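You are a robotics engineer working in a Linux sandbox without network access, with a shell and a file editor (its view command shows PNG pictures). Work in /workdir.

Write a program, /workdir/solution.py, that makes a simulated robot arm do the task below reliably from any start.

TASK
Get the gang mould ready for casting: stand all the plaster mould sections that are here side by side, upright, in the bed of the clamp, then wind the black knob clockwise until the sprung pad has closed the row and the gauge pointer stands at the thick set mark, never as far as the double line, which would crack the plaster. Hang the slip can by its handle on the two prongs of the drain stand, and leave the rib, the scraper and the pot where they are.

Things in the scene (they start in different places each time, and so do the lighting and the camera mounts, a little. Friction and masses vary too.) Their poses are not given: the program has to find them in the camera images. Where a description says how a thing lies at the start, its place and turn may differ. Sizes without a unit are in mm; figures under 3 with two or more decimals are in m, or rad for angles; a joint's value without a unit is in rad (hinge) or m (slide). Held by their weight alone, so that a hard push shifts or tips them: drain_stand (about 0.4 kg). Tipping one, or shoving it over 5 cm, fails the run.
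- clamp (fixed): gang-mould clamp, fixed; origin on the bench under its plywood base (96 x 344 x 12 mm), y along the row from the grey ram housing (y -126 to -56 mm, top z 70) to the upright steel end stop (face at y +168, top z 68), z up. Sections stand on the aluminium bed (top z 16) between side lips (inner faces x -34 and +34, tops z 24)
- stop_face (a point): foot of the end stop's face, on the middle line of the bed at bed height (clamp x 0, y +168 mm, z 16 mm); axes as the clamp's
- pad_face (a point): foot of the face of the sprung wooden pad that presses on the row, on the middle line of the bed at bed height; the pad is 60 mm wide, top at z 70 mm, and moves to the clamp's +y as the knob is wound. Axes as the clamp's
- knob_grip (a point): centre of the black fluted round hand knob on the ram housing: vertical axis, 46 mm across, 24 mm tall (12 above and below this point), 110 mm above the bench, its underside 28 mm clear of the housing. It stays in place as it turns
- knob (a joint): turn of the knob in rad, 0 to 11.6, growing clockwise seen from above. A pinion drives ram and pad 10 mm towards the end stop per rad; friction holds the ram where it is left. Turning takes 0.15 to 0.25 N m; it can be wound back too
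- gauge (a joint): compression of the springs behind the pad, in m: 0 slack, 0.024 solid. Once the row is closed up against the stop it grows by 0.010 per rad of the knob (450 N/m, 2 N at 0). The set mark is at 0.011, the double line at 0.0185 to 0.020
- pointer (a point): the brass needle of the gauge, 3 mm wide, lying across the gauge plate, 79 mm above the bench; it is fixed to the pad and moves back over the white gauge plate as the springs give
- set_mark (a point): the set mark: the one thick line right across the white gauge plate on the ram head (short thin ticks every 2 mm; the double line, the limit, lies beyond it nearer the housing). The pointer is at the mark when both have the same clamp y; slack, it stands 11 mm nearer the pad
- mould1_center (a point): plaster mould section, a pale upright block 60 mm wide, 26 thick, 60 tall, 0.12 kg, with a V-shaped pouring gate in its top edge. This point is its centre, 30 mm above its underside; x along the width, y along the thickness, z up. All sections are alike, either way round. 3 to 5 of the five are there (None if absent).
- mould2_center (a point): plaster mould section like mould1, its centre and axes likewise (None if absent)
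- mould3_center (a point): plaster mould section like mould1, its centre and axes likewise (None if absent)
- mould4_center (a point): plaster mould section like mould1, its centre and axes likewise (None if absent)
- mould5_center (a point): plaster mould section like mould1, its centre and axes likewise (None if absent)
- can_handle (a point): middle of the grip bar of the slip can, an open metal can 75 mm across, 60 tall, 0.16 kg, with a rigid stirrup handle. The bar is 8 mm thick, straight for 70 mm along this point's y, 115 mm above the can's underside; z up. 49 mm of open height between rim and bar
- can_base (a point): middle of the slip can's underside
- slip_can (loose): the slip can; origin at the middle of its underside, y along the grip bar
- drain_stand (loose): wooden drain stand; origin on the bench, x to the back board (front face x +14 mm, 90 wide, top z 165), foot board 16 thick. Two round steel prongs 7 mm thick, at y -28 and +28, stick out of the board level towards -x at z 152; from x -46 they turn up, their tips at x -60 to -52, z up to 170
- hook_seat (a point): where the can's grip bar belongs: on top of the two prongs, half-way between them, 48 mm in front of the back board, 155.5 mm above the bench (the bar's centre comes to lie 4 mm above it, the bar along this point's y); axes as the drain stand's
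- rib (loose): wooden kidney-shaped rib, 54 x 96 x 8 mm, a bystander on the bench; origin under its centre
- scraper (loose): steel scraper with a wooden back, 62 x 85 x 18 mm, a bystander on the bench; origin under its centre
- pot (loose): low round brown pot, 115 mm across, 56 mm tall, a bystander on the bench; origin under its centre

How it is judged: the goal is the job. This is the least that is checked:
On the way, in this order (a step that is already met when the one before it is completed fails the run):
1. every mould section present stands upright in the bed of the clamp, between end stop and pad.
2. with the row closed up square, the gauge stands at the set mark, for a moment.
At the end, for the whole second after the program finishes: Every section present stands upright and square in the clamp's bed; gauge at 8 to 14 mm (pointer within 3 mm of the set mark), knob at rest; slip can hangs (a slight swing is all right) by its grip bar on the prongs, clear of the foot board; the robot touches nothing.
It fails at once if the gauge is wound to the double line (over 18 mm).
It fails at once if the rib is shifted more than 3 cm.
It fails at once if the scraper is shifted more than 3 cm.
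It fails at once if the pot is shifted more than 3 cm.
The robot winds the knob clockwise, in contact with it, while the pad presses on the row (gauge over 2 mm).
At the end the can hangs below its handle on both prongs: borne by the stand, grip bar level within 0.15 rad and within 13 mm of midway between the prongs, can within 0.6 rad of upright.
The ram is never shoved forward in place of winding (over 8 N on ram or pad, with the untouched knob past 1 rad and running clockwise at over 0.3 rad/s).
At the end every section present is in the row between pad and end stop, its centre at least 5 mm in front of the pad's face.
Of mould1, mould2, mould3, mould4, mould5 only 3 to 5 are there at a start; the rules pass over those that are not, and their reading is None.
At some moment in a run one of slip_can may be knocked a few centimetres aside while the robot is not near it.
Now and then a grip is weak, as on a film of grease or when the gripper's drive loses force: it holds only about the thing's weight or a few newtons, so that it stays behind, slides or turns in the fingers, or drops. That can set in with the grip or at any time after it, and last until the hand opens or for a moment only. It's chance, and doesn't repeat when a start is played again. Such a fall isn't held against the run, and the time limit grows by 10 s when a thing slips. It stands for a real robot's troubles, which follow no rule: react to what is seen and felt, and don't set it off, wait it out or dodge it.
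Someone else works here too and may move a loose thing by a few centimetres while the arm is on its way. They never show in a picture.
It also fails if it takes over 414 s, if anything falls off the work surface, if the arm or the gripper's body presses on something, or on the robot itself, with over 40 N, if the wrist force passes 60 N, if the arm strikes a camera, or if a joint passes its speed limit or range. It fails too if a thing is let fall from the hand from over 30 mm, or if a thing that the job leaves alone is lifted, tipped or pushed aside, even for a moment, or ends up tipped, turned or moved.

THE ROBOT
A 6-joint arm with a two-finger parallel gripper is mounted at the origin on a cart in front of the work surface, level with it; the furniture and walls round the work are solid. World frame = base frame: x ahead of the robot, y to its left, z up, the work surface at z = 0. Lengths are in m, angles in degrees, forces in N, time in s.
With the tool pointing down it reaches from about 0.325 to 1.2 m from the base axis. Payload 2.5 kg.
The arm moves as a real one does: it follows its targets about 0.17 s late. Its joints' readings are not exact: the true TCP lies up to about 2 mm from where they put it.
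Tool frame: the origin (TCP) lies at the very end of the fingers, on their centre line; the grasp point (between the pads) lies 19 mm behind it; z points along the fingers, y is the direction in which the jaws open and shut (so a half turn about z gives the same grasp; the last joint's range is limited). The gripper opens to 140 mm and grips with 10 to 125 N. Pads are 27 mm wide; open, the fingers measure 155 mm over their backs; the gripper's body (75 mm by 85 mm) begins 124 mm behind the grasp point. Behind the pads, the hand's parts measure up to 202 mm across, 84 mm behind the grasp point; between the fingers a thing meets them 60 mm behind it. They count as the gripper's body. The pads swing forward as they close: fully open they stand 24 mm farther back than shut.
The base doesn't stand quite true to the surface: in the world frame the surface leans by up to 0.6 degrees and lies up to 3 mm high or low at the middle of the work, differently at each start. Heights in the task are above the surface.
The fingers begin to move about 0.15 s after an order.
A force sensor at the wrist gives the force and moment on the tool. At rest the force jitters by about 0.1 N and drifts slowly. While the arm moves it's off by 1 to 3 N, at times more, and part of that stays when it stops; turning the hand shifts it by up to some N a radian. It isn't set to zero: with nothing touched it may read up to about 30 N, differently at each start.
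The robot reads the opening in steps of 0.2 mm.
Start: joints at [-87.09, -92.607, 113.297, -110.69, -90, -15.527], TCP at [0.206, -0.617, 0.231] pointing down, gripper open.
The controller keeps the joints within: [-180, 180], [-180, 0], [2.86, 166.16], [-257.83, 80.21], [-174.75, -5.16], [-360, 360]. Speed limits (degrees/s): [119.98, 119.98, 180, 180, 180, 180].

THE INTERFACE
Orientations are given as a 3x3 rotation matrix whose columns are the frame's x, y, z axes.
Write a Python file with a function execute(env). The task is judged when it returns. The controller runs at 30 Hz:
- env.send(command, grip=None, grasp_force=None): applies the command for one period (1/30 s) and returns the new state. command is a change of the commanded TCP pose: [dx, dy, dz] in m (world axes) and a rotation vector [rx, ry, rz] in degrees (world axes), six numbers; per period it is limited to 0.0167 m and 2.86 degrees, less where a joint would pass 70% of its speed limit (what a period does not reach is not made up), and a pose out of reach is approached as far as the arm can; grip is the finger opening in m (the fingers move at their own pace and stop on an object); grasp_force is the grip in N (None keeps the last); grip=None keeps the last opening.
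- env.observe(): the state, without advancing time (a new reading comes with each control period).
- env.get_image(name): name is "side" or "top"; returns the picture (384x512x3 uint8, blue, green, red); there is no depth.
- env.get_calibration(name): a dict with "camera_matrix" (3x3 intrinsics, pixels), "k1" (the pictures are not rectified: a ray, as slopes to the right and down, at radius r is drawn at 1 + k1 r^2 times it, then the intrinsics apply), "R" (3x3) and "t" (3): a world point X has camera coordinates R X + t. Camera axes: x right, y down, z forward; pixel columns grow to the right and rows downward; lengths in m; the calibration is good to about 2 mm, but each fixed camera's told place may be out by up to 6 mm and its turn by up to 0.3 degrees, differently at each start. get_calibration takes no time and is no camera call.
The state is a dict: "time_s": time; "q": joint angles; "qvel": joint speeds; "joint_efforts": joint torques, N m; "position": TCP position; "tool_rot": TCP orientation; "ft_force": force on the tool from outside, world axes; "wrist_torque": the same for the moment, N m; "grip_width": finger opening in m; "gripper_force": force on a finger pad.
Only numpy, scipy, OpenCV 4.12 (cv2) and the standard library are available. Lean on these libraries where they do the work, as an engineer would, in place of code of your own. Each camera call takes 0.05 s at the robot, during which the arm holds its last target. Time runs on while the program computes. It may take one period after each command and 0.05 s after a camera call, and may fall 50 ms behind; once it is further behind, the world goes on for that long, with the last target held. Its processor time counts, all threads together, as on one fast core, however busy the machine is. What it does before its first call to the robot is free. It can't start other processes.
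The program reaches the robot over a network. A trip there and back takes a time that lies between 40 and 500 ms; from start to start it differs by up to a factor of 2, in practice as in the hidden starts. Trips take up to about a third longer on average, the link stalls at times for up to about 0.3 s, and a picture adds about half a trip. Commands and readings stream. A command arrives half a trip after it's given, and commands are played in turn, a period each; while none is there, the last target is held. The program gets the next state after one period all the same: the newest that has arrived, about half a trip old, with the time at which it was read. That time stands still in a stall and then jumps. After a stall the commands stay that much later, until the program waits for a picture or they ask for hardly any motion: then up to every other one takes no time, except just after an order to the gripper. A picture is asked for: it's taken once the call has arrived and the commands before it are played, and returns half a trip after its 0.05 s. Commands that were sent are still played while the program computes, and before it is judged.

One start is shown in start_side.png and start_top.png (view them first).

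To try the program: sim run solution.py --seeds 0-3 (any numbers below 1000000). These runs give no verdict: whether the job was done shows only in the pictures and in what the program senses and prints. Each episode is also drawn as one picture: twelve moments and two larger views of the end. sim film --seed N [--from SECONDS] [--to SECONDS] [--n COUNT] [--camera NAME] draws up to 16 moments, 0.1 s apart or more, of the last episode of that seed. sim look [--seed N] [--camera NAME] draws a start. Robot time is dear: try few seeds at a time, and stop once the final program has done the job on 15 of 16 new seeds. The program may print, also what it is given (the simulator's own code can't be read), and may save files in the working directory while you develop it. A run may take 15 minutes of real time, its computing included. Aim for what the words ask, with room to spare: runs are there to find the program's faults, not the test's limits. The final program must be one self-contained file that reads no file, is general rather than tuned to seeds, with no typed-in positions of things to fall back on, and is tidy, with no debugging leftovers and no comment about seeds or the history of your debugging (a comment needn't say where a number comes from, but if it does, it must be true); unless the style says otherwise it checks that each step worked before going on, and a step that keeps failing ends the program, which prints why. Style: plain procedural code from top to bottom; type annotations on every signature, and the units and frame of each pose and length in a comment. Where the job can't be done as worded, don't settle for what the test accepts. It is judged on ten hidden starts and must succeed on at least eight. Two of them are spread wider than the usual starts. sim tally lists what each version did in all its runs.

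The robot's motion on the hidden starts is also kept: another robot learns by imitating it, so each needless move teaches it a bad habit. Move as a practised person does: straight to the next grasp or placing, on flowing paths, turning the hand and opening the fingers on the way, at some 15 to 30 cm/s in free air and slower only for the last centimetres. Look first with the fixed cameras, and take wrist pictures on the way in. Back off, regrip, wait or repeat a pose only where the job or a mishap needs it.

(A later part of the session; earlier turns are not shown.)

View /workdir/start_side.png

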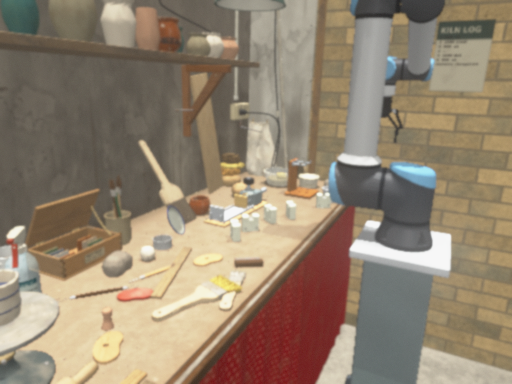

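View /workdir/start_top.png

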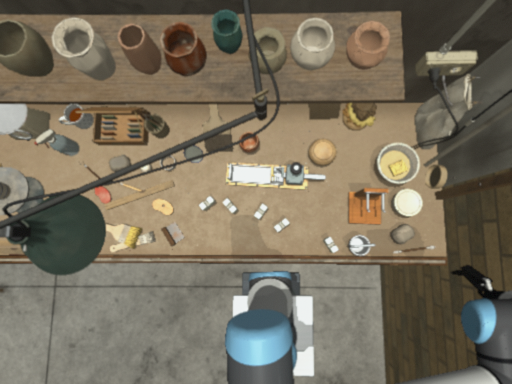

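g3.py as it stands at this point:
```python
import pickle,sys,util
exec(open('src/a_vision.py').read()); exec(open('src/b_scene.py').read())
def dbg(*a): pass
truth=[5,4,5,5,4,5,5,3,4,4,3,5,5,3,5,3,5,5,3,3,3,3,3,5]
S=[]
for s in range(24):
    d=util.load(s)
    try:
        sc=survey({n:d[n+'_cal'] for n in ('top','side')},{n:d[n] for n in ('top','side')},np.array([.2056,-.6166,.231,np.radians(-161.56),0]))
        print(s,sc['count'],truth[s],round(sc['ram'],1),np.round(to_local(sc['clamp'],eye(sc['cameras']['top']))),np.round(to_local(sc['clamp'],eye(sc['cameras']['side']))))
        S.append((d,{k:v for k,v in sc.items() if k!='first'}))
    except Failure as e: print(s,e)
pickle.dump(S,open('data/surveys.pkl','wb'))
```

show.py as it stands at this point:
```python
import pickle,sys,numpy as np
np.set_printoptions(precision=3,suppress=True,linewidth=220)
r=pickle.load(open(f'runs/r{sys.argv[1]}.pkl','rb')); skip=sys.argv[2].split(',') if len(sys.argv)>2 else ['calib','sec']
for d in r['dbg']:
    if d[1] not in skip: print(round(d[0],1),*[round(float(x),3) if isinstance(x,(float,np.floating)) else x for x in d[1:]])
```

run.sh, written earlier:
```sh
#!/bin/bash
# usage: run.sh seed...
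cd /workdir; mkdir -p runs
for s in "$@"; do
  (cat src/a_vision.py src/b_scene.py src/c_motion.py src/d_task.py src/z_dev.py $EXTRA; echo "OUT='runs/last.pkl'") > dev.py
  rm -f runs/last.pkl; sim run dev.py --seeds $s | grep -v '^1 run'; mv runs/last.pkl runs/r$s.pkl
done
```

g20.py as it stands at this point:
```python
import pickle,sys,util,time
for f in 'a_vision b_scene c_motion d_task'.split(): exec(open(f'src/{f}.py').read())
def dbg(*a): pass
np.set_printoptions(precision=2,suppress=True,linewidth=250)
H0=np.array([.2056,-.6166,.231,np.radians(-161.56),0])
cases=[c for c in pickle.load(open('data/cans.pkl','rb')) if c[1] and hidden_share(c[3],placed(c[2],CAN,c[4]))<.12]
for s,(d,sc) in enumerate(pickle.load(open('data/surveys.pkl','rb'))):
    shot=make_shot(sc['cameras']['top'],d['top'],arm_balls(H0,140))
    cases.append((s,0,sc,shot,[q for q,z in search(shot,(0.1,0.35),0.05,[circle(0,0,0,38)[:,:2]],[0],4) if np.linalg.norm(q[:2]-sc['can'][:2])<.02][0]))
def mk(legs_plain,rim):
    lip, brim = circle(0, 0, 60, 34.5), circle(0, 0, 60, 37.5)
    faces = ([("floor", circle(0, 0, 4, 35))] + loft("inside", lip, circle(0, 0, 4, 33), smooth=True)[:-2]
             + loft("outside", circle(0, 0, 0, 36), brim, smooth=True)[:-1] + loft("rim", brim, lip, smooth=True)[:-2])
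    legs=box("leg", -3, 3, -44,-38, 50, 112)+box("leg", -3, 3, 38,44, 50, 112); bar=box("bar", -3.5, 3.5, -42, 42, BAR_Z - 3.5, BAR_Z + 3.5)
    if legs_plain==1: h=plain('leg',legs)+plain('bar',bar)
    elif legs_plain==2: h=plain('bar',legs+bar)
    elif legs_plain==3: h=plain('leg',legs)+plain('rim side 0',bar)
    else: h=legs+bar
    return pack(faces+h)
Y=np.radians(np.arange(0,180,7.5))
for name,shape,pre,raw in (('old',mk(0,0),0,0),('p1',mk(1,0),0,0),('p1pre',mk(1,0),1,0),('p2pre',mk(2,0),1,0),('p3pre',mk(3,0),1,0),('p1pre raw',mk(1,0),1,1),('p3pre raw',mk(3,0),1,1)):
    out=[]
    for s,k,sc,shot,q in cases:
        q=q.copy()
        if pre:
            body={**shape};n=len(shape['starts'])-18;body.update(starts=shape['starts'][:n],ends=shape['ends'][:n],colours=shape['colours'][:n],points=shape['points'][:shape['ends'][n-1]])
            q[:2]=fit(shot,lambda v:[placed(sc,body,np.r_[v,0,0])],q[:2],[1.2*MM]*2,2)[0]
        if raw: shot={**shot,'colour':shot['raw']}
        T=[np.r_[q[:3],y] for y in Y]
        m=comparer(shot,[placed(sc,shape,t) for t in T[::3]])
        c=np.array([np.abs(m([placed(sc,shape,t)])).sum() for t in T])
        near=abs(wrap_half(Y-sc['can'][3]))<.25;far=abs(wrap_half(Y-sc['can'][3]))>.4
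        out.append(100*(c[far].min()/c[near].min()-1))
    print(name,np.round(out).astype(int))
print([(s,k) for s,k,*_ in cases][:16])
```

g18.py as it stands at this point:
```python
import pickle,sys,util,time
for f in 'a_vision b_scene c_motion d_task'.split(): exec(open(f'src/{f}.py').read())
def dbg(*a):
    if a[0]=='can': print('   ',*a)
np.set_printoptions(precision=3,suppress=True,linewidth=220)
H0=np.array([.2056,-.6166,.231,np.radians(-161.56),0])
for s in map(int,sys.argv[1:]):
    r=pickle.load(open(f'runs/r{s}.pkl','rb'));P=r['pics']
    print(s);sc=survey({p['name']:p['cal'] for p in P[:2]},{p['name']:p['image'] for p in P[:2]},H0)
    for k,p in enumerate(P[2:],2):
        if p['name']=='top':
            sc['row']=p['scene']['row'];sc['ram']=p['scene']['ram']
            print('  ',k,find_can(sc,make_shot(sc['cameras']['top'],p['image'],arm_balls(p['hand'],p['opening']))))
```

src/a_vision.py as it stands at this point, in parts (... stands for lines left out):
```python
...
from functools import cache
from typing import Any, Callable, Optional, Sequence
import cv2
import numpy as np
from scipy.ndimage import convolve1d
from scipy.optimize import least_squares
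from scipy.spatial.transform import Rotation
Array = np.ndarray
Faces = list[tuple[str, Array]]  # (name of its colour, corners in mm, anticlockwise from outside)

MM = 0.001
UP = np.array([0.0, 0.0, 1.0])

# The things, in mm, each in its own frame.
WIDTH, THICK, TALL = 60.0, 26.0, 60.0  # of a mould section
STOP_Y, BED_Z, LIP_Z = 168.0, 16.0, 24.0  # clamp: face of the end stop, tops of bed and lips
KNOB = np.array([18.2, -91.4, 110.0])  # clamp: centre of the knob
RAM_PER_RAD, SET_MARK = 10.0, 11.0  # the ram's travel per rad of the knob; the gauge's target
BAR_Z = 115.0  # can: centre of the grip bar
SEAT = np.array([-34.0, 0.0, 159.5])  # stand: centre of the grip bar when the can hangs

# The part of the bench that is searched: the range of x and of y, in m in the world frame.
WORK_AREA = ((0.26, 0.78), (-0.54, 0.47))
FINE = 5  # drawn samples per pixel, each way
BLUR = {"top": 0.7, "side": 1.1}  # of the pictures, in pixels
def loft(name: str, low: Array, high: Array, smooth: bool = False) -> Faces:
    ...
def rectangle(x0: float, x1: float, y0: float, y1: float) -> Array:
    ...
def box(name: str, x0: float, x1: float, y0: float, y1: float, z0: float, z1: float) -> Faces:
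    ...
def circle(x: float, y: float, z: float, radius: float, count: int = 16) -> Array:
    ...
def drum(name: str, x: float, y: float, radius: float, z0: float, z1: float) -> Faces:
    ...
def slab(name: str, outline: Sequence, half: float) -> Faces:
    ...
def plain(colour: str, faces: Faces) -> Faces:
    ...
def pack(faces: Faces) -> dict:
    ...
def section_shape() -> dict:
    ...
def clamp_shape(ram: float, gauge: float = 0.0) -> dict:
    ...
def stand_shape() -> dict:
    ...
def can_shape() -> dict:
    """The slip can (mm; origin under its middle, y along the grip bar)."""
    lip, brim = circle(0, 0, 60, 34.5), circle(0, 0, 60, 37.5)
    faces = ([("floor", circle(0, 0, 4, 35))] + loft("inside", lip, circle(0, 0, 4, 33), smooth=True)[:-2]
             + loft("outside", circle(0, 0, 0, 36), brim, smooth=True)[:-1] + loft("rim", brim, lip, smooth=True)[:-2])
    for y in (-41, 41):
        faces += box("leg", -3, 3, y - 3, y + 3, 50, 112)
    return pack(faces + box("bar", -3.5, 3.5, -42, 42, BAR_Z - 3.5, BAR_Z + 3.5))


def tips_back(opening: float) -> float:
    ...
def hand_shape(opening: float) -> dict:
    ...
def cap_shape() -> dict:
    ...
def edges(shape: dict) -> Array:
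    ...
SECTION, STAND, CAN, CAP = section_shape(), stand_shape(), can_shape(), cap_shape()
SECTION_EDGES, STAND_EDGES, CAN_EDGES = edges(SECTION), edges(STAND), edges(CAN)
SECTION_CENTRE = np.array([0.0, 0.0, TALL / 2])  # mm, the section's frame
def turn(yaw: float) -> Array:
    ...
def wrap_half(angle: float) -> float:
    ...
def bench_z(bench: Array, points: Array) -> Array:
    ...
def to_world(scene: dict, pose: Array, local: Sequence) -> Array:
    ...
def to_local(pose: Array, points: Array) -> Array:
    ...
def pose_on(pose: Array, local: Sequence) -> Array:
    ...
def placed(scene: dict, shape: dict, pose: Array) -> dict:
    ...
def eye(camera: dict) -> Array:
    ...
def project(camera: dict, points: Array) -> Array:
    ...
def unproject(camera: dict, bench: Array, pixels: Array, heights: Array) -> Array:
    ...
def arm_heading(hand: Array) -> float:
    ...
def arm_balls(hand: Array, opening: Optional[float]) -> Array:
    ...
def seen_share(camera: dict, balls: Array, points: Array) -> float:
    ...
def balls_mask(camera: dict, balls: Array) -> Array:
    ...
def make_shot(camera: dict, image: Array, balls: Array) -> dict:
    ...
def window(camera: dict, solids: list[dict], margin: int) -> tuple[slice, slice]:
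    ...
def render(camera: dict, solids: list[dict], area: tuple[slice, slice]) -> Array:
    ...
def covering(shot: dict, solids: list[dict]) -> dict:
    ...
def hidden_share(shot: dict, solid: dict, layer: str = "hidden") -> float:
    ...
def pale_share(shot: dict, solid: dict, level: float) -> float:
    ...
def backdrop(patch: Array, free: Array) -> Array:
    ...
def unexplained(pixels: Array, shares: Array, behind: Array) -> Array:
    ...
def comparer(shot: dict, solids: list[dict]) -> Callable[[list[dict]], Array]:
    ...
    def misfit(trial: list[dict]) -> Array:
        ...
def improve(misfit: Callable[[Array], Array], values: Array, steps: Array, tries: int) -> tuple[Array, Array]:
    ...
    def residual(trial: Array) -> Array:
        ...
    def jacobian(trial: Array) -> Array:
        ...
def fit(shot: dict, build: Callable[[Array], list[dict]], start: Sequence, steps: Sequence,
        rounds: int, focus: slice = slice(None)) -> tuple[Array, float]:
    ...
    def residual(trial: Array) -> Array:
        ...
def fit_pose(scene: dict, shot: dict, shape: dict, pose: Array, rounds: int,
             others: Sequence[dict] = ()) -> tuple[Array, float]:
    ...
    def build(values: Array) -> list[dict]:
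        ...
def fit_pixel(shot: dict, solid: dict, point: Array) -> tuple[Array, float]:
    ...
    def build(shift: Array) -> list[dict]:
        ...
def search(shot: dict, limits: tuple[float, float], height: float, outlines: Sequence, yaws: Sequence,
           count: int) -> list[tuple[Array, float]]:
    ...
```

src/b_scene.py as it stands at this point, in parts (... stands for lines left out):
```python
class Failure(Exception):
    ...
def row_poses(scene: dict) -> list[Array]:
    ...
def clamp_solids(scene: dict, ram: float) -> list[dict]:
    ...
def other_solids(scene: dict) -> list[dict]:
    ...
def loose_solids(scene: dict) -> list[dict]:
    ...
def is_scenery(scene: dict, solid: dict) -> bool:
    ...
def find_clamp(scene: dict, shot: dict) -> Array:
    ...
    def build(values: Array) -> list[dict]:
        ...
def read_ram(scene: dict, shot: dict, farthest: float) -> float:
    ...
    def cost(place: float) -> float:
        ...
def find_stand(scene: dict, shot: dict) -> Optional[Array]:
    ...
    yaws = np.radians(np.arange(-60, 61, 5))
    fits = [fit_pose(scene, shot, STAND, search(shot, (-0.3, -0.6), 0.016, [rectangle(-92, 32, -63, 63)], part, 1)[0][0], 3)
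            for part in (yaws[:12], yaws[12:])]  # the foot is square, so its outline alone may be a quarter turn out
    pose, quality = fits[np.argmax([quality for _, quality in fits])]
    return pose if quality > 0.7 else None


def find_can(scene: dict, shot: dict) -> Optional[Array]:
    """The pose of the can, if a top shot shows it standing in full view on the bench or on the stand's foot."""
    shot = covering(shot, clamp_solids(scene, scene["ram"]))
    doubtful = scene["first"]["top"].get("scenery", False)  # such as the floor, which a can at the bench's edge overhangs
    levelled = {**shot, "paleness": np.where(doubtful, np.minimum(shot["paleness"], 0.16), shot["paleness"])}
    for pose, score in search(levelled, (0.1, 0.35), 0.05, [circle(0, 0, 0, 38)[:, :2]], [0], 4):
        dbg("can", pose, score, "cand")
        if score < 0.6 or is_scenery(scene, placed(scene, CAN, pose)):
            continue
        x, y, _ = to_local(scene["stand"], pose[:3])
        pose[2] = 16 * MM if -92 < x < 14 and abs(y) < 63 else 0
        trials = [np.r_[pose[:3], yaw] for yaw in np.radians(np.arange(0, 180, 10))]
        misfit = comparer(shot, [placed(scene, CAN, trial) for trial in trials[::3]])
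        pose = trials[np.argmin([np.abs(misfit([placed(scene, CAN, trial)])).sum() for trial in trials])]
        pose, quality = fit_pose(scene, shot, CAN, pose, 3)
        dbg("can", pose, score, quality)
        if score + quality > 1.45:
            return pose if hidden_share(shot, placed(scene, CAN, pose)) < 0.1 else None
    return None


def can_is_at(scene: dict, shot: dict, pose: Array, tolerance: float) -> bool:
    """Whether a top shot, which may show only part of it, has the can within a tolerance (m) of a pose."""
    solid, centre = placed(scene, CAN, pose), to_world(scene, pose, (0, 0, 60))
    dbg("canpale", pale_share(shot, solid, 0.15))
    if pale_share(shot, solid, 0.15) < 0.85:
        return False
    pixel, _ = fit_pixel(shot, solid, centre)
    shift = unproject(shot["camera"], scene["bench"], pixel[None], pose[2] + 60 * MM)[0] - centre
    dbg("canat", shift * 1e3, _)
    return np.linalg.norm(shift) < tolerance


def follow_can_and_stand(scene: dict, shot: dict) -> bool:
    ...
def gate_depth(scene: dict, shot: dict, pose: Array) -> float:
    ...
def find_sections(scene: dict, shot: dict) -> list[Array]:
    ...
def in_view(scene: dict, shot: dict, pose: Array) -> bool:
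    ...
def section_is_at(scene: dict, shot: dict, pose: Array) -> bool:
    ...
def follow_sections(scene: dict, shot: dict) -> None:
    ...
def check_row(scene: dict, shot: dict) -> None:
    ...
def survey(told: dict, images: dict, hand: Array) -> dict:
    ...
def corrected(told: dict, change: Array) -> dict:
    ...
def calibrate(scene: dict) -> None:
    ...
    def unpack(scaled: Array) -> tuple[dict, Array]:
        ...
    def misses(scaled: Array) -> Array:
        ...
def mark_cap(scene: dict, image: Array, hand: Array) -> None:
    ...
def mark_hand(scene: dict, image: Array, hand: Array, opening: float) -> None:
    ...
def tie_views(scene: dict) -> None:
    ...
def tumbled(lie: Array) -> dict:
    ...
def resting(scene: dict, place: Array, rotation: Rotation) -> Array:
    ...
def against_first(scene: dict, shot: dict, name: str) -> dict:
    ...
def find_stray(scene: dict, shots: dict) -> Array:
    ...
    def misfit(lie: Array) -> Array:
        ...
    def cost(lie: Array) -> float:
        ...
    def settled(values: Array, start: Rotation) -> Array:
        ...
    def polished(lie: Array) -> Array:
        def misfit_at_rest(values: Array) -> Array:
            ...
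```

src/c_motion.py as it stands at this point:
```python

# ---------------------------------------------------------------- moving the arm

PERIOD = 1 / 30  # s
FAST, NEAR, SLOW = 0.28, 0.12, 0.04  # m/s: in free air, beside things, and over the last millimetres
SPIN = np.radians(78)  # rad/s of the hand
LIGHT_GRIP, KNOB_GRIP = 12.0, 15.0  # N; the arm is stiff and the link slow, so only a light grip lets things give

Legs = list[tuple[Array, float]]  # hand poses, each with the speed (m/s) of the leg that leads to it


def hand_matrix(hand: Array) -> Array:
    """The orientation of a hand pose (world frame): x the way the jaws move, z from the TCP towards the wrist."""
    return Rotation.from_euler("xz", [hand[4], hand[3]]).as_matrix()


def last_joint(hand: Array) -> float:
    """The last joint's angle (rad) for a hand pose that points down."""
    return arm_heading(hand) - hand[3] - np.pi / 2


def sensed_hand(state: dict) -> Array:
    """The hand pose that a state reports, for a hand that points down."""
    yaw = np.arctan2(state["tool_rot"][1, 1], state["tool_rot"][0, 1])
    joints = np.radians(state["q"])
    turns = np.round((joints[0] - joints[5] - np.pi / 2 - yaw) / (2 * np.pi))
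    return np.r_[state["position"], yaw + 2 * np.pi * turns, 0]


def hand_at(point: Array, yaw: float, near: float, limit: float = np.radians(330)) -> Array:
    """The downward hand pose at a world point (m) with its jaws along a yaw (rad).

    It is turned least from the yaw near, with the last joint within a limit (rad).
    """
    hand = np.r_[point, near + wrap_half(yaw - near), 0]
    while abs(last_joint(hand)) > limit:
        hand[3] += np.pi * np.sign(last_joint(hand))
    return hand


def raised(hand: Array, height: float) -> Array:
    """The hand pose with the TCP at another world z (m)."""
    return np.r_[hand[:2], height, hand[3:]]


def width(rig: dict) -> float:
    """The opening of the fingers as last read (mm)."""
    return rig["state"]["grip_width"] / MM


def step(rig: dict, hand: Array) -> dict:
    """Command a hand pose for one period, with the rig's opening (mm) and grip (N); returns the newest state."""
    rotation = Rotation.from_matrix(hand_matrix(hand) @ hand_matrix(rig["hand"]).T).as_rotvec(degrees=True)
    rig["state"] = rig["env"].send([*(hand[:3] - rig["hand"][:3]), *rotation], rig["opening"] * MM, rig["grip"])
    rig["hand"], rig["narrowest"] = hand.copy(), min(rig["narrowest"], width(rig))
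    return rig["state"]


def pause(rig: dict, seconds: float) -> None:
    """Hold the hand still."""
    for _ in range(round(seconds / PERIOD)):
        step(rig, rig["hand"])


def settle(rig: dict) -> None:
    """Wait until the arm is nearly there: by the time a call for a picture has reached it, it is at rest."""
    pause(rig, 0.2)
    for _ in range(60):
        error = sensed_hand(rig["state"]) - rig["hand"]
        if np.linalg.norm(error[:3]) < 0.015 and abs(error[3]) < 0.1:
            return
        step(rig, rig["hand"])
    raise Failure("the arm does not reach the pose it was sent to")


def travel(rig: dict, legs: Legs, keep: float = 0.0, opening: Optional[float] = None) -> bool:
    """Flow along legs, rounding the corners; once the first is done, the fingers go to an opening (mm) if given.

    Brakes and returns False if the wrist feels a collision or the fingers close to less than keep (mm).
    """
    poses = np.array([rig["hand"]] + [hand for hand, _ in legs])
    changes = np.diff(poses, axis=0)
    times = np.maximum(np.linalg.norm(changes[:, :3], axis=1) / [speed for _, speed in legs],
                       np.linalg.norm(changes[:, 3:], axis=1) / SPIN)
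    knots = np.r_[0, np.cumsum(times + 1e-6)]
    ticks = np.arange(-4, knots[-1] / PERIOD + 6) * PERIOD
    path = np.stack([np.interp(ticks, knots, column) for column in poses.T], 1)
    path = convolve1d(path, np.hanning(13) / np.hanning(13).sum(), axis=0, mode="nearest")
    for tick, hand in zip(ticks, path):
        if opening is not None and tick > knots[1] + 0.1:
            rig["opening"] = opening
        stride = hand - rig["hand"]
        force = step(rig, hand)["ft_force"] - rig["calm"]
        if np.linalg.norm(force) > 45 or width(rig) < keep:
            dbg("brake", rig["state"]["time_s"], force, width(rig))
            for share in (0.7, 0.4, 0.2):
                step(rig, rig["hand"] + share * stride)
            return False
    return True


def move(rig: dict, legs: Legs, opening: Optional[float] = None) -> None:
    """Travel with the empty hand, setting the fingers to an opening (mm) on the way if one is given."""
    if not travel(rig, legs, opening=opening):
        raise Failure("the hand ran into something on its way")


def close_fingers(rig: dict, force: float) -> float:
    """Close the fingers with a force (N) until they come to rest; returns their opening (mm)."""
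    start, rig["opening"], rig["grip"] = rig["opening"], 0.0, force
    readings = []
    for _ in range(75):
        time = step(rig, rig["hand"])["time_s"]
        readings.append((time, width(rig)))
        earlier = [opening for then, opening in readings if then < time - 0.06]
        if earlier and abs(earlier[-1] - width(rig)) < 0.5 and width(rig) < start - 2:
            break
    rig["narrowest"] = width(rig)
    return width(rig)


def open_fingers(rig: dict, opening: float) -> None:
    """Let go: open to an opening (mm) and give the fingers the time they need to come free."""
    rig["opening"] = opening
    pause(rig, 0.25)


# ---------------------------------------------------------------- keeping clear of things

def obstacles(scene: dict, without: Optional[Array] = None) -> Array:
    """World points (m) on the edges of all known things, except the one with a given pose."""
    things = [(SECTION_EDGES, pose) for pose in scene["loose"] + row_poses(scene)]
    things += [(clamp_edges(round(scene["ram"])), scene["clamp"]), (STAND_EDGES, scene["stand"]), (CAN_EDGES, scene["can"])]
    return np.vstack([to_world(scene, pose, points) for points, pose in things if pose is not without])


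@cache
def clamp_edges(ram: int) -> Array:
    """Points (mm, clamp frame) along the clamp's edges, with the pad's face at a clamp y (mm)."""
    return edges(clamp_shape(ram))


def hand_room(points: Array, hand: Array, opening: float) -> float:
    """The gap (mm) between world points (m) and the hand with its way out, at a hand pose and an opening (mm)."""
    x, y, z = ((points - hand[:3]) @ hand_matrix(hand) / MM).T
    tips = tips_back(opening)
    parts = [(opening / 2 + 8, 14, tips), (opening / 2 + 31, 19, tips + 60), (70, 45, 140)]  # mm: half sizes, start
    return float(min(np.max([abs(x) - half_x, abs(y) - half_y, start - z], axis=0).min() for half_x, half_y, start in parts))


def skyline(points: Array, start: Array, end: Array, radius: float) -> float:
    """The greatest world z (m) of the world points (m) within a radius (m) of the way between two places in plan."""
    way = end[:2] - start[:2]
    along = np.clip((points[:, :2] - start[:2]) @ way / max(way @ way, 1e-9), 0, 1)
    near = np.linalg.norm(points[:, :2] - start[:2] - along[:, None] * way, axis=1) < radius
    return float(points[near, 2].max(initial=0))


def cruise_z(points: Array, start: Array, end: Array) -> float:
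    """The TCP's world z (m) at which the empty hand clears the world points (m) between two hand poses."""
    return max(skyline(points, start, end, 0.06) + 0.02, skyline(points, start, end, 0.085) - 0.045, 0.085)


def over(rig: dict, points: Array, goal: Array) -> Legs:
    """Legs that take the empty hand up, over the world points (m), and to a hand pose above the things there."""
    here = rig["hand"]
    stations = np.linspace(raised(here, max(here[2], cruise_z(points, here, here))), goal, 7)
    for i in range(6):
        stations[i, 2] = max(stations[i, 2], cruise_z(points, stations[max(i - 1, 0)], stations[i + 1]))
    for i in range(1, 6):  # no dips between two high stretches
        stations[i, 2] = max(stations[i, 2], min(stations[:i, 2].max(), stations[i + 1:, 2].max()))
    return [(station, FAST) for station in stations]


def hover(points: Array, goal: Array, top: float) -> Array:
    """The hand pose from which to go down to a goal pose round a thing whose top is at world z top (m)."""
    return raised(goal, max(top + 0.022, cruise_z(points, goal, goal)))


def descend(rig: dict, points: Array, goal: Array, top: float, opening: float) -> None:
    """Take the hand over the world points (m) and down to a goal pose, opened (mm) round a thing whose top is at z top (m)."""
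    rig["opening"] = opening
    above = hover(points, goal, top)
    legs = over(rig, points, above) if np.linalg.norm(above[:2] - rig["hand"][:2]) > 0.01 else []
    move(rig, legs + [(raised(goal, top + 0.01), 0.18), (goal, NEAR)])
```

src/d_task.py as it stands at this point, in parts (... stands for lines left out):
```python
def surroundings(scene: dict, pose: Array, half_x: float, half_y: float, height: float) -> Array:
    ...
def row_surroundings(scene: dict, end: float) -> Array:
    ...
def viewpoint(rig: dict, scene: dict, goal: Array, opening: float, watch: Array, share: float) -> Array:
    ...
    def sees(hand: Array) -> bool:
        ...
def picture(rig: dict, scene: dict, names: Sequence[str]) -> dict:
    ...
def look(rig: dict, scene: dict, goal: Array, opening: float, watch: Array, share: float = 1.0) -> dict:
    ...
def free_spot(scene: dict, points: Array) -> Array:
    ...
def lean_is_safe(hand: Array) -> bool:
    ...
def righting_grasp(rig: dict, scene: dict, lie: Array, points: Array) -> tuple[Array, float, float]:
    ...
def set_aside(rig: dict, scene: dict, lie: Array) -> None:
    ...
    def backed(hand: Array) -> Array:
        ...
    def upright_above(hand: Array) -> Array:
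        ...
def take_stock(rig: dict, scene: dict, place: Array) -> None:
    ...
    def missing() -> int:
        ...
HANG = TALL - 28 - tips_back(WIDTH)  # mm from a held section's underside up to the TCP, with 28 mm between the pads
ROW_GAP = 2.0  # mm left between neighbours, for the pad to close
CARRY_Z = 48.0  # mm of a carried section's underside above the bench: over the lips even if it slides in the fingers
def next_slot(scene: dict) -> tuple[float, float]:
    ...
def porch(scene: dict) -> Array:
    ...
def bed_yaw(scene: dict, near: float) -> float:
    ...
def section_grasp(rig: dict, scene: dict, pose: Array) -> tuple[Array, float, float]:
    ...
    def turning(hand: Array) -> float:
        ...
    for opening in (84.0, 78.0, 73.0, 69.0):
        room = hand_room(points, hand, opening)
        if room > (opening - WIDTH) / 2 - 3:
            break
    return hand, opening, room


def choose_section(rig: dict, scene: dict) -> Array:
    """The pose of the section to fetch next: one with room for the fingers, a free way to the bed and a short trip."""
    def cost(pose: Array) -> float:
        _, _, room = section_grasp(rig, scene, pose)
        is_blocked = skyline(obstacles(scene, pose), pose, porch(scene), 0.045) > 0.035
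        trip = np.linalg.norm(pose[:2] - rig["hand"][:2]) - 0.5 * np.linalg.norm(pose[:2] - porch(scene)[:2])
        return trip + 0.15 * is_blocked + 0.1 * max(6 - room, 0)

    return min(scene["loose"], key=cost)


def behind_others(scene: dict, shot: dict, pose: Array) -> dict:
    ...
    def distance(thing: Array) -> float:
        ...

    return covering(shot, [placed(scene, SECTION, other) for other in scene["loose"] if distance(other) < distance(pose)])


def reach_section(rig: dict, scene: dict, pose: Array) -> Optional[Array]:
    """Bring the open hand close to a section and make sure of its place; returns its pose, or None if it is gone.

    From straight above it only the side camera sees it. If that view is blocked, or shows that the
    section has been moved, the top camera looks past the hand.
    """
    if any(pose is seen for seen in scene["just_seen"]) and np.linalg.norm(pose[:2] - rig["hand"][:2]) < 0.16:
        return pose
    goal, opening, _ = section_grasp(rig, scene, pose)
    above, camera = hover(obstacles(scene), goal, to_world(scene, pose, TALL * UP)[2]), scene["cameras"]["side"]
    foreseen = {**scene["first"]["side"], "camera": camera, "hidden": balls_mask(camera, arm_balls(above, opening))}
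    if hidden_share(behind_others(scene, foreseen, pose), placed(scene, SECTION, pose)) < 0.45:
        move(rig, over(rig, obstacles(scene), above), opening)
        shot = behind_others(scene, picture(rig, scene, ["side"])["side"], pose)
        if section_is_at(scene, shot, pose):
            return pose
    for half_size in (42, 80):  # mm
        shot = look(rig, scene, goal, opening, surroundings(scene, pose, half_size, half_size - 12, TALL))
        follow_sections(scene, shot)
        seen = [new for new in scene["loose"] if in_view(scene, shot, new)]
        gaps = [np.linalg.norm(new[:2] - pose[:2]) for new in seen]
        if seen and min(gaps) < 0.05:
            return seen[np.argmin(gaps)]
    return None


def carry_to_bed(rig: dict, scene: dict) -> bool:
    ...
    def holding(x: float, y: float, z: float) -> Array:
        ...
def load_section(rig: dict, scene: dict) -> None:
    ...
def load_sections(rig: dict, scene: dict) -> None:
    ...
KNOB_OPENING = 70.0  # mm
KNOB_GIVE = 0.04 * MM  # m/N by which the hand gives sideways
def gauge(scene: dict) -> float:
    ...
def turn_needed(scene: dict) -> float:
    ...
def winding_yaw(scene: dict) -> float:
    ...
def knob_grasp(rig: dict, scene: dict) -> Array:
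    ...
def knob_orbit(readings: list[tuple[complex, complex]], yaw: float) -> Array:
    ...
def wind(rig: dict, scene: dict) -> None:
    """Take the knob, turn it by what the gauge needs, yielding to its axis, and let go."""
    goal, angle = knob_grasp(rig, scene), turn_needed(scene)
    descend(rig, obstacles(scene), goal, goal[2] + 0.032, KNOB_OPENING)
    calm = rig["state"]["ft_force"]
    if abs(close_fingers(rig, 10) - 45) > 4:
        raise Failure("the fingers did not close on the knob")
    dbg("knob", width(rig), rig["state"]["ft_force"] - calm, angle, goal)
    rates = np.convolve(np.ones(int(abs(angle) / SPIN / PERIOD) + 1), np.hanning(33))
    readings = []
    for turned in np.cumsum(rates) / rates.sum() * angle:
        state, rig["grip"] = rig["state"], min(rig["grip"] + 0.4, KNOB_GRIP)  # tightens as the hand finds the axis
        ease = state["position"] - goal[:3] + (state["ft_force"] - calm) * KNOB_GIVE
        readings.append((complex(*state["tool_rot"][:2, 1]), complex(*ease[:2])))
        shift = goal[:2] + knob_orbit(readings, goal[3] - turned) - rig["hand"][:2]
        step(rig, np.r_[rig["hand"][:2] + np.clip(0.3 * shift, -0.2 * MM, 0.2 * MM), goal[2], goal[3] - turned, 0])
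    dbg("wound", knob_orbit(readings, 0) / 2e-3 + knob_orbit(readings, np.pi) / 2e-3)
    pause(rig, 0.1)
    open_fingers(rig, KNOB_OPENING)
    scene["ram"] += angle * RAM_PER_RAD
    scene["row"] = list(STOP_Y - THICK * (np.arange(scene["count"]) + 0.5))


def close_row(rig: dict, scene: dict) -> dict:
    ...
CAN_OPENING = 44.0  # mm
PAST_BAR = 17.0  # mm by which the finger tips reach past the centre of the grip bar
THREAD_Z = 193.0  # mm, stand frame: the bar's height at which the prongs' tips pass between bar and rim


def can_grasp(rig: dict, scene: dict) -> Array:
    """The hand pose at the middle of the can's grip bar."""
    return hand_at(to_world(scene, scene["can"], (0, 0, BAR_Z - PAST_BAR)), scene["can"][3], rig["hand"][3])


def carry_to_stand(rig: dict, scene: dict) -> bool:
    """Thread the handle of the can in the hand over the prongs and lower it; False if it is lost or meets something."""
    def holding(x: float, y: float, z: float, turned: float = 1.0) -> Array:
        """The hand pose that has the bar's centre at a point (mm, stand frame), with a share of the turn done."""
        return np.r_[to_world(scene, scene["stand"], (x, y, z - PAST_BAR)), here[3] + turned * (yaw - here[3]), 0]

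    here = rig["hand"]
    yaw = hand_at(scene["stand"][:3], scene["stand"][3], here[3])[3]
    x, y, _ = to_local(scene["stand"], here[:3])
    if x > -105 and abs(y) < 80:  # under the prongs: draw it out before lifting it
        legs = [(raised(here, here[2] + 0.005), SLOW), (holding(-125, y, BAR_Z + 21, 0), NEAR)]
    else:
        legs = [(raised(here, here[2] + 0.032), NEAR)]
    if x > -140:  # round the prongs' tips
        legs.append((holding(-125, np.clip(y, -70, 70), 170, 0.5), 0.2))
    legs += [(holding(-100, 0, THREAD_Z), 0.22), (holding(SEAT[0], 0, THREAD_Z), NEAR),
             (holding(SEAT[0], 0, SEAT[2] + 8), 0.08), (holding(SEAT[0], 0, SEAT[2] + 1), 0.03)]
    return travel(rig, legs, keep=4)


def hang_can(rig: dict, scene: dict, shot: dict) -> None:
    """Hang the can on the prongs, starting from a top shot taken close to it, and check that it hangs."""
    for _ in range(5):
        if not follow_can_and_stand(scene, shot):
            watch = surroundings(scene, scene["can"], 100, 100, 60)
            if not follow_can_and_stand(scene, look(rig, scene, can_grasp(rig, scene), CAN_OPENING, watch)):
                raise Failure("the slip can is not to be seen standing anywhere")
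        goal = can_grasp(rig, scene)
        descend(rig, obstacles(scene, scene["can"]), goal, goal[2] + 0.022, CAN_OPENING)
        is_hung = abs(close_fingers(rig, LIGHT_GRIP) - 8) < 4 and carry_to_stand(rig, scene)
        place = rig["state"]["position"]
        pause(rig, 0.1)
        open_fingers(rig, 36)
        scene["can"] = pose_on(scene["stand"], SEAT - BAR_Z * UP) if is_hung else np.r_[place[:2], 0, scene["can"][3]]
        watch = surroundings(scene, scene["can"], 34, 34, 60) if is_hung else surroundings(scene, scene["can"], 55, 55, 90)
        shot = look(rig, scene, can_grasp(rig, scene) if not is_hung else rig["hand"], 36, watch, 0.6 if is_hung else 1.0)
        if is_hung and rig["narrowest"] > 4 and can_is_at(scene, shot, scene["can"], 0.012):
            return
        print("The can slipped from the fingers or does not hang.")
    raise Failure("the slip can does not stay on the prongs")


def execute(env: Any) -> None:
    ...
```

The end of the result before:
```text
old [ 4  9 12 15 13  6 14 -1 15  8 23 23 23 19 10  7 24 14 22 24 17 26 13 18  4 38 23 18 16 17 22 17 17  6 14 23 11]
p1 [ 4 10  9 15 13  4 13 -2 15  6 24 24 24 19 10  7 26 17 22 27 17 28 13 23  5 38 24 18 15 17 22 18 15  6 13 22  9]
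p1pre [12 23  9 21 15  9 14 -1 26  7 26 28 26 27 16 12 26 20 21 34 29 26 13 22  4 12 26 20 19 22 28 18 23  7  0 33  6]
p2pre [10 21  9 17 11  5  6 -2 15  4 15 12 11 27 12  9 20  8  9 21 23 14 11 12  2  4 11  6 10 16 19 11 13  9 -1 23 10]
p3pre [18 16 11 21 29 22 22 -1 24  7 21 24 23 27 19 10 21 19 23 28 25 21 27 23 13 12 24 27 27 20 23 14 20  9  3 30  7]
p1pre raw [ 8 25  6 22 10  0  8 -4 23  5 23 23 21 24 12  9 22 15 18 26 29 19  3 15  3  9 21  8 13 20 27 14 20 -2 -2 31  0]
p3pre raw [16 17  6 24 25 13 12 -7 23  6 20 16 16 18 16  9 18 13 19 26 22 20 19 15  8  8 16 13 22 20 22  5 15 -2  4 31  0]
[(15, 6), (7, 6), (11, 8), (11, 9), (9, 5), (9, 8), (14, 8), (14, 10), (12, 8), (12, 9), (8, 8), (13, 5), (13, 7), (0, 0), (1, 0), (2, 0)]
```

```bash
cd /workdir && export OMP_NUM_THREADS=1 OPENBLAS_NUM_THREADS=1; cat > g21.py <<'E'
exec(open('g20.py').read().split('for name,shape')[0])
for name,shape in (('p1',mk(1,0)),('p3',mk(3,0))):
    out=[];ya=[];Q=[]
    for s,k,sc,shot,q in cases:
        for _ in range(2):
            T=[np.r_[q[:3],y] for y in Y]
            m=comparer(shot,[placed(sc,shape,t) for t in T[::3]])
            c=np.array([np.abs(m([placed(sc,shape,t)])).sum() for t in T])
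            q,ql=fit_pose(sc,shot,shape,T[c.argmin()],2)
        near=abs(wrap_half(Y-sc['can'][3]))<.25;far=abs(wrap_half(Y-sc['can'][3]))>.4
        out.append(100*(c[far].min()/c[near].min()-1));ya.append(np.degrees(wrap_half(q[3]-sc['can'][3])));Q.append(ql*100)
    print(name,np.round(out).astype(int));print('  ',np.round(ya).astype(int));print('  ',np.round(Q).astype(int))
E
python3 g21.py
```

```text
p1 [25 23 12 19 16  9 19  0 32  8 30 24 25 27 16 10 26 23 24 32 28 29 15 22 19 38 24 21 23 24 30 25 27  8 11 30  9]
   [ -3  -1  -8 -10   0   0   0  19   0  -1  -2   1   1   0   0   0  -1   0  -1   0  -1  -1   1  -1   1   1   1   0  -1  -3  -1  -1  -1  -2  -1   0  -4]
   [83 87 80 91 90 87 82 74 93 90 91 87 87 90 89 71 91 91 87 90 92 89 89 89 84 92 87 81 89 87 89 87 92 87 81 91 81]
p3 [25 18 11 24 32 23 26 -5 26  9 25 22 23 37 19  9 23 21 22 30 28 24 32 21 14 36 23 25 29 27 27 19 24  9  7 35  9]
   [ -3  -2 -11  -8   0   0  -2  26   0  -3  -2   2   1   0   0  -2   0  -1   3   0   1  -2   0   6   0   1   1   0  -1  -4  -2  -2  -2  -2   2   0  -6]
   [82 85 74 91 89 87 80 80 90 90 89 84 84 90 88 68 89 87 85 88 90 86 89 87 75 90 85 78 88 87 87 82 88 81 88 90 80]
```

```bash
cd /workdir && export OMP_NUM_THREADS=1 OPENBLAS_NUM_THREADS=1; python3 - <<'E'
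def sub(p,a,b):
    s=open(p).read(); assert s.count(a)==1,(p,a,s.count(a)); open(p,'w').write(s.replace(a,b))
A,B,C,D=[f'src/{f}.py' for f in 'a_vision b_scene c_motion d_task'.split()]
sub(A,'''    for y in (-41, 41):
        faces += box("leg", -3, 3, y - 3, y + 3, 50, 112)
    return pack(faces + box("bar", -3.5, 3.5, -42, 42, BAR_Z - 3.5, BAR_Z + 3.5))''','''    for y in (-41, 41):
        faces += plain("leg", box("leg", -3, 3, y - 3, y + 3, 50, 112))
    return pack(faces + plain("bar", box("bar", -3.5, 3.5, -42, 42, BAR_Z - 3.5, BAR_Z + 3.5)))''')
s=open(B).read();a=s.index('def find_can');b=s.index('def can_is_at')
s=s[:a]+'''def fit_can(scene: dict, shot: dict, pose: Array) -> tuple[Array, float]:
    """The can's pose and the match's quality, from a rough place. The handle is faint, so its last yaw is preferred."""
    yaws = np.radians(np.arange(0, 180, 7.5))
    doubt = 1 + 0.1 * (abs(wrap_half(yaws - scene["can"][3])) > 0.3) if "can" in scene else 1
    for _ in range(2):
        trials = [placed(scene, CAN, np.r_[pose[:3], yaw]) for yaw in yaws]
        misfit = comparer(shot, trials[::3])
        costs = np.array([np.abs(misfit([trial])).sum() for trial in trials]) * doubt
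        pose, quality = fit_pose(scene, shot, CAN, np.r_[pose[:3], yaws[costs.argmin()]], 2)
    return pose, quality


def find_can(scene: dict, shot: dict) -> Optional[Array]:
    """The pose of the can, if a top shot shows it standing in full view on the bench or on the stand's foot."""
    shot = covering(shot, clamp_solids(scene, scene["ram"]))
    scenery = scene["first"]["top"].get("scenery", False)  # such as the floor, which the can may overhang
    levelled = {**shot, "paleness": np.where(scenery, np.minimum(shot["paleness"], 0.16), shot["paleness"])}
    for pose, score in search(levelled, (0.1, 0.35), 0.05, [circle(0, 0, 0, 38)[:, :2]], [0], 4):
        score += 0.12 * ("can" in scene and np.linalg.norm(pose[:2] - scene["can"][:2]) < 0.1)
        if score < 0.62 or is_scenery(scene, placed(scene, CAN, pose)):
            continue
        if hidden_share(shot, placed(scene, CAN, pose)) > 0.15:
            return None
        x, y, _ = to_local(scene["stand"], pose[:3])
        pose[2] = 16 * MM if -92 < x < 14 and abs(y) < 63 else 0
        pose, quality = fit_can(scene, shot, pose)
        dbg("can", pose, score, quality, pale_share(shot, placed(scene, CAN, pose), 0.12))
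        if score + quality > 1.45 and pale_share(shot, placed(scene, CAN, pose), 0.12) > 0.85:
            return pose if hidden_share(shot, placed(scene, CAN, pose)) < 0.1 else None
    return None


'''+s[b:]
open(B,'w').write(s)
sub(A,'[18.2, -91.4, 110.0]','[18.2, -91.8, 110.0]')
sub(C,'''def close_fingers(rig: dict, force: float) -> float:
    """Close the fingers with a force (N) until they come to rest; returns their opening (mm)."""
    start, rig["opening"], rig["grip"] = rig["opening"], 0.0, force
    readings = []
''','''def close_fingers(rig: dict, force: float, creep: Sequence = ()) -> float:
    """Close the fingers with a force (N) until they come to rest; returns their opening (mm).

    On the way they pass through the openings (mm) in creep, a period each.
    """
    start, rig["grip"] = rig["opening"], force
    for rig["opening"] in (*creep, 0.0):
        step(rig, rig["hand"])
    readings = []
''')
sub(D,'close_fingers(rig, 10) - 45','close_fingers(rig, 10, np.linspace(57, 45, 9)) - 45')
sub(D,'''        return trip + 0.15 * is_blocked + 0.1 * max(6 - room, 0)
''','''        return trip + 0.15 * is_blocked + 0.1 * max(6 - room, 0) - 0.8 * is_near_can(rig, scene, pose)
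''')
sub(D,'''def choose_section(rig: dict, scene: dict) -> Array:
    """The pose of the section to fetch next: one with room for the fingers, a free way to the bed and a short trip."""''','''def is_near_can(rig: dict, scene: dict, pose: Array) -> bool:
    """Whether a knock could put the can in the way of the hand at a section."""
    goal, opening, _ = section_grasp(rig, scene, pose)
    return hand_room(to_world(scene, scene["can"], CAN_EDGES), goal, opening) < 55


def choose_section(rig: dict, scene: dict) -> Array:
    """The pose of the section to fetch next: one with room for the fingers, a free way to the bed and a short trip.

    Those near the can go first, while its place is freshly known.
    """''')
sub(D,'''    From straight above it only the side camera sees it. If that view is blocked, or shows that the
    section has been moved, the top camera looks past the hand.
''','''    From straight above it only the side camera sees it. If that view is blocked, or shows that the
    section has been moved, or the can nearby must be seen too, the top camera looks past the hand.
''')
sub(D,'''    if hidden_share(behind_others(scene, foreseen, pose), placed(scene, SECTION, pose)) < 0.45:
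''','''    must_see_can = bool(scene["ties"]) and is_near_can(rig, scene, pose)
    if not must_see_can and hidden_share(behind_others(scene, foreseen, pose), placed(scene, SECTION, pose)) < 0.45:
''')
sub(D,'''        shot = look(rig, scene, goal, opening, surroundings(scene, pose, half_size, half_size - 12, TALL))
        follow_sections(scene, shot)
''','''        watch = [surroundings(scene, pose, half_size, half_size - 12, TALL), surroundings(scene, scene["can"], 85, 85, 60)]
        shot = look(rig, scene, goal, opening, np.vstack(watch[:1 + must_see_can]))
        follow_can_and_stand(scene, shot)
        follow_sections(scene, shot)
''')
sub(D,'''        if not follow_can_and_stand(scene, shot):
            watch = surroundings(scene, scene["can"], 100, 100, 60)
            if not follow_can_and_stand(scene, look(rig, scene, can_grasp(rig, scene), CAN_OPENING, watch)):
                raise Failure("the slip can is not to be seen standing anywhere")
''','''        locate_can(rig, scene, shot)
''')
sub(D,'''def carry_to_stand(''','''def locate_can(rig: dict, scene: dict, shot: dict) -> None:
    """Make sure of the can's place from a top shot or, failing that, from ever farther aside."""
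    if follow_can_and_stand(scene, shot):
        return
    for radius in (100, 180):  # mm
        shot = look(rig, scene, can_grasp(rig, scene), CAN_OPENING, surroundings(scene, scene["can"], radius, radius, 60))
        if follow_can_and_stand(scene, shot):
            return
    raise Failure("the slip can is not to be seen standing anywhere")


def carry_to_stand(''')
E
python3 g18.py 15 7 11 9 14;python3 g3.py | cut -c1-14 | paste -sd'|'
```

```text
15
    can [ 0.36  -0.368  0.     0.303] 0.9005167484283447 0.8851790997727991 0.9642857142857143
    can [ 0.36  -0.369  0.     0.321] 0.9104291152954102 0.8704112808520474 0.995850622406639
   2 None
    can [ 0.287 -0.382  0.     0.262] 0.7850233268737793 0.8321140158407461 0.9969879518072289
   6 [ 0.287 -0.382  0.     0.262]
   7 None
    can [ 0.287 -0.383  0.     0.262] 0.7156671237945557 0.8701905811109841 0.9939577039274925
   8 [ 0.287 -0.383  0.     0.262]
7
    can [ 0.351 -0.302  0.     2.925] 0.9240601658821106 0.916722886669449 0.975609756097561
    can [ 0.35  -0.303  0.     2.933] 1.0442422580718995 0.9132439654370713 0.9824561403508771
   2 [ 0.35  -0.303  0.     2.933]
    can [ 0.296 -0.286  0.     2.927] 0.8615847778320312 0.8731814247428085 0.986159169550173
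   6 [ 0.296 -0.286  0.     2.927]
   7 None
   8 None
11
    can [ 0.326 -0.325  0.     2.247] 0.8761745691299438 0.8385450297672988 1.0
    can [ 0.326 -0.325  0.     2.225] 0.9973593902587891 0.8342831973434541 1.0
   2 [ 0.326 -0.325  0.     2.225]
    can [ 0.311 -0.296  0.     2.092] 1.0098719549179078 0.7955549945004436 1.0
   8 [ 0.311 -0.296  0.     2.092]
    can [ 0.312 -0.295  0.     2.044] 1.0227335047721864 0.9131188193461999 1.0
   9 [ 0.312 -0.295  0.     2.044]
   10 None
   11 None
9
    can [ 0.488 -0.394  0.     0.327] 0.9129078388214111 0.8938143646164919 0.9581881533101045
    can [ 0.488 -0.394  0.     0.317] 1.0378789854049684 0.8953428623936394 0.9578947368421052
   2 [ 0.488 -0.394  0.     0.317]
    can [ 0.489 -0.394  0.     0.311] 1.0366671037673951 0.8980283117661738 0.9611307420494699
   5 [ 0.489 -0.394  0.     0.311]
    can [ 0.456 -0.429  0.     0.318] 1.0044782114028932 0.8745093263126541 0.9726962457337884
   8 [ 0.456 -0.429  0.     0.318]
   9 None
    can [ 0.505 -0.265  0.016  0.066] 0.8789564967155457 0.8764507880987417 0.9923371647509579
   10 [ 0.505 -0.265  0.016  0.066]
14
    can [ 0.472 -0.362  0.     2.266] 0.8806016445159912 0.813491944756119 1.0
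   2 None
    can [ 0.485 -0.406  0.     2.271] 0.9787909340858459 0.8232836080823294 0.9937888198757764
   8 [ 0.485 -0.406  0.     2.271]
   9 None
    can [ 0.484 -0.405  0.     2.356] 0.9843039464950561 0.7462895241902661 0.9844236760124611
   10 [ 0.484 -0.405  0.     2.356]
   11 None
0 5 5 10.9 [-2|1 4 4 6.0 [-20|2 5 5 7.3 [-23|3 5 5 1.7 [-23|4 4 4 7.9 [-23|5 5 5 3.2 [-25|6 5 5 9.2 [-21|7 3 3 4.9 [-19|8 4 4 10.9 [-2|9 4 4 7.1 [-24|10 3 3 9.3 [-2|11 5 5 3.8 [-2|12 5 5 5.3 [-2|13 3 3 1.9 [-1|14 5 5 10.1 [-|15 3 3 9.7 [-2|16 5 5 8.3 [-2|17 5 5 3.3 [-2|18 3 3 13.1 [-|19 3 3 5.0 [-2|20 3 3 6.2 [-2|21 3 3 11.9 [-|22 3 3 6.7 [-2|23 5 5 8.0 [-1
```

```bash
cd /workdir && export OMP_NUM_THREADS=1 OPENBLAS_NUM_THREADS=1; python3 - <<'E'
def sub(p,a,b):
    s=open(p).read(); assert s.count(a)==1,(p,a,s.count(a)); open(p,'w').write(s.replace(a,b))
A,B,C,D=[f'src/{f}.py' for f in 'a_vision b_scene c_motion d_task'.split()]
s=open(D).read();a=s.index('        is_hung = abs(close_fingers');b=s.index('    raise Failure("the slip can does not stay')
s=s[:a]+'''        is_carried = abs(close_fingers(rig, LIGHT_GRIP) - 8) < 4 and carry_to_stand(rig, scene)
        place = rig["state"]["position"]
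        x, y, z = to_local(scene["stand"], place)
        pause(rig, 0.1)
        open_fingers(rig, 36)
        if is_carried or (x > -50 and abs(y) < 15 and z > SEAT[2] - PAST_BAR):  # lost over the prongs, it falls on them
            scene["can"] = pose_on(scene["stand"], SEAT - BAR_Z * UP)
            shot = look(rig, scene, rig["hand"], 36, surroundings(scene, scene["can"], 34, 34, 60), 0.6)
            if can_is_at(scene, shot, scene["can"], 0.014):
                return
        else:
            scene["can"] = np.r_[place[:2], 0, sensed_hand(rig["state"])[3]]
            shot = look(rig, scene, can_grasp(rig, scene), CAN_OPENING, surroundings(scene, scene["can"], 65, 65, 90))
        print("The can slipped from the fingers or does not hang.")
'''+s[b:]
open(D,'w').write(s)
E
cat > inj.sh <<'E'
#!/bin/bash
# usage: inj.sh seed "{carry number: seconds}"
cat > /tmp/extra.py <<X
INJ=$2
_travel=travel; _n=[0]; _drop=[None]
def travel(rig, legs, keep=0.0, opening=None):
    if keep>0:
        _n[0]+=1
        if _n[0] in INJ: _drop[0]=[round(INJ[_n[0]]*30), width(rig)]
    r=_travel(rig,legs,keep,opening); _drop[0]=None; return r
_send=Rec.send
def send(s,c,g=None,f=None):
    d=_drop[0]
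    if d:
        d[0]-=1
        if -5<d[0]<=0: g=(d[1]+6)/1000
    return _send(s,c,g,f)
Rec.send=send
X
EXTRA=/tmp/extra.py ./run.sh $1
E
chmod +x inj.sh; ./inj.sh 15 "{2:1.0}"; python3 show.py 15 calib,sec,tie,hand,cap
```

```text
seed 15: ran (73.0 s, 3.23 s of it while the program computed)
  peaks (forces smoothed over 0.04 s; joint_speed as a share of its limit): {'wrist_N': 22.1, 'joint_speed': 0.59}; upsets: ['slip_can knocked at 25.3 s']
  printed:
    A section slipped from the fingers.
    The gauge reads 11.6 mm.
    Done: 3 sections are clamped and the can hangs on the stand.
seed 15 drawn, picture: /workdir/pics/film_57_15.png
0 clamp [ 0.603  0.049 -0.183  9.545] 0.926
0 can [ 0.36  -0.368  0.     0.303] 0.901 0.885 0.964
4.6 check [0.   0.25] 0.951 1.0
4.6 grasp [ 0.479 -0.217  0.024 -2.307  0.   ] 84.0 39.527
8.0 carry 0.163
14.3 check [-0.074 -0.343] 0.947 1.0
14.3 grasp [ 0.424  0.093  0.026 -1.998  0.   ] 84.0 36.495
16.6 carry 0.075
18.5 brake 18.542 [ 0.941 -0.56  -1.417] 49.464
22.5 row [-1.953 -2.274] 0.323 0.934 0.292
23.6 stray [0.468 0.176] [0.466 0.178 0.011] [-0.872 -0.489 -0.008 -0.01   0.002  1.    -0.489  0.872 -0.006] [9873, 11065, 0, 10669] 0.582
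23.6 aside [ 0.465  0.179  0.013 -2.63   0.789] 60.0 -1.577 [ 0.407  0.184  0.034 -2.713 -0.789]
31.4 asided True 59.082
34.5 row [-2.142 -2.135] -0.115 0.928 0.294
34.5 grasp [ 0.403  0.187  0.027 -2.718  0.   ] 84.0 83.388
37.5 carry 0.075
42.2 check [0.063 0.024] 0.936 1.0
42.2 grasp [ 0.437 -0.038  0.026 -1.707  0.   ] 84.0 83.84
44.5 carry 0.075
49.7 row [-1.747  0.147] 4.332 0.904 0.299
49.7 row [-1.736  1.787] 2.866 0.898 0.276
49.7 row [-1.743  3.221] -0.153 0.921 0.293
49.7 stand [ 0.185 -0.012  0.    -0.097]
49.7 can [ 0.286 -0.386  0.     0.262] 0.784 0.824 1.0
49.7 canmove [-73.811 -14.743   0.     -2.261]
52.5 knob 45.8 [-12.067 -14.637   9.386] 9.134 [ 0.605 -0.047  0.087  1.174  0.   ]
60.2 wound [ 0.424 -2.177]
63.3 stand [ 0.03   0.026  0.    -0.167]
63.3 canpale 0.986
63.3 canat [-0.    -0.001 -0.002] 0.811
70.6 canpale 0.923
70.6 canat [ 0.001 -0.001 -0.003] 0.916
```

```bash
cd /workdir && export OMP_NUM_THREADS=1 OPENBLAS_NUM_THREADS=1; sed -i 's/goal, opening) < 55/goal, opening) < 65/' src/d_task.py; F="calib,sec,tie,hand,cap,check,stand,can,canmove,knob,wound,clamp"; ./inj.sh 18 "{2:1.55}"; python3 show.py 18 $F; ./inj.sh 19 "{1:1.6}"; python3 show.py 19 $F; ./inj.sh 20 "{4:1.2}"; python3 show.py 20 $F
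```

```text
seed 18: ran (37.06 s, 1.57 s of it while the program computed)
  peaks (forces smoothed over 0.04 s; joint_speed as a share of its limit): {'wrist_N': 29.28, 'joint_speed': 0.55}; upsets: ['mould1 was moved 35 mm at 5.0 s', 'slip_can knocked at 17.9 s']
  printed:
    Stopped: the fingers did not close on the knob.
seed 18 drawn, picture: /workdir/pics/film_58_18.png
5.2 grasp [ 0.466 -0.168  0.029 -2.007  0.   ] 84.0 36.539
9.1 carry 0.122
14.4 grasp [ 0.463  0.2    0.028 -3.243  0.   ] 84.0 49.054
17.1 carry 0.076
24.0 grasp [ 0.462  0.01   0.029 -1.569  0.   ] 84.0 43.746
27.4 carry 0.077
32.3 row [ 0.272 -2.496] 0.726 0.816 0.272
32.3 row [2.12  0.772] 0.496 0.905 0.285
32.3 row [ 0.352 -1.228] 1.771 0.894 0.255
seed 19: ran (58.48 s, 1.82 s of it while the program computed)
  peaks (forces smoothed over 0.04 s; joint_speed as a share of its limit): {'wrist_N': 42.17, 'joint_speed': 0.6}; upsets: ['slip_can knocked at 7.0 s']
  printed:
    The gauge reads 12.6 mm.
    The can slipped from the fingers or does not hang.
    Done: 3 sections are clamped and the can hangs on the stand.
seed 19 drawn, picture: /workdir/pics/film_59_19.png
5.2 grasp [ 0.511 -0.063  0.027 -2.076  0.   ] 84.0 18.448
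8.7 carry 0.076
13.6 grasp [ 0.531  0.382  0.029 -3.237  0.   ] 84.0 126.128
16.2 carry 0.076
21.3 grasp [ 0.419  0.096  0.028 -1.686  0.   ] 84.0 130.39
23.7 carry 0.076
29.1 row [1.927 0.512] 1.972 0.859 0.326
29.1 row [-0.643  1.253] 0.58 0.858 0.312
29.1 row [2.808 0.311] 0.0 0.919 0.35
43.3 canpale 0.993
43.3 canat [2.032 0.726 0.008] 0.773
47.0 brake 46.983 [-0.277  0.135 -1.212] 0.458
56.1 canpale 0.96
56.1 canat [ 2.293 -0.602  0.003] 0.894
seed 20: ran (73.84 s, 2.83 s of it while the program computed)
  peaks (forces smoothed over 0.04 s; joint_speed as a share of its limit): {'wrist_N': 11.45, 'joint_speed': 0.51}; upsets: ['mould1 was moved 26 mm at 4.1 s']
  printed:
    The gauge reads 17.0 mm.
    The gauge reads 10.1 mm.
    The can slipped from the fingers or does not hang.
    The can slipped from the fingers or does not hang.
    The can slipped from the fingers or does not hang.
    The can slipped from the fingers or does not hang.
    The can slipped from the fingers or does not hang.
    Stopped: the slip can does not stay on the prongs.
seed 20 drawn, picture: /workdir/pics/film_60_20.png
6.7 canpale 0.0
6.7 grasp [ 0.487 -0.216  0.03  -2.9    0.   ] 78.0 11.579
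9.3 carry 0.123
14.5 grasp [ 0.497  0.122  0.029 -2.113  0.   ] 84.0 16.786
16.6 carry 0.077
21.8 grasp [ 0.502  0.021  0.03  -0.964  0.   ] 84.0 35.293
23.9 carry 0.077
28.6 row [-2.408 -2.657] 1.841 0.856 0.181
28.6 row [-1.213 -1.776] -1.428 0.912 0.208
28.6 row [-1.632  2.296] -0.101 0.928 0.225
28.6 canpale 1.0
28.6 canat [-1.241 -1.192 -0.001] 0.924
49.5 canpale 1.0
49.5 canat [ 0.254  2.385 -0.008] 0.931
53.7 brake 53.7 [ 0.624 -0.251  0.399] 2.977
55.0 canpale 0.067
```

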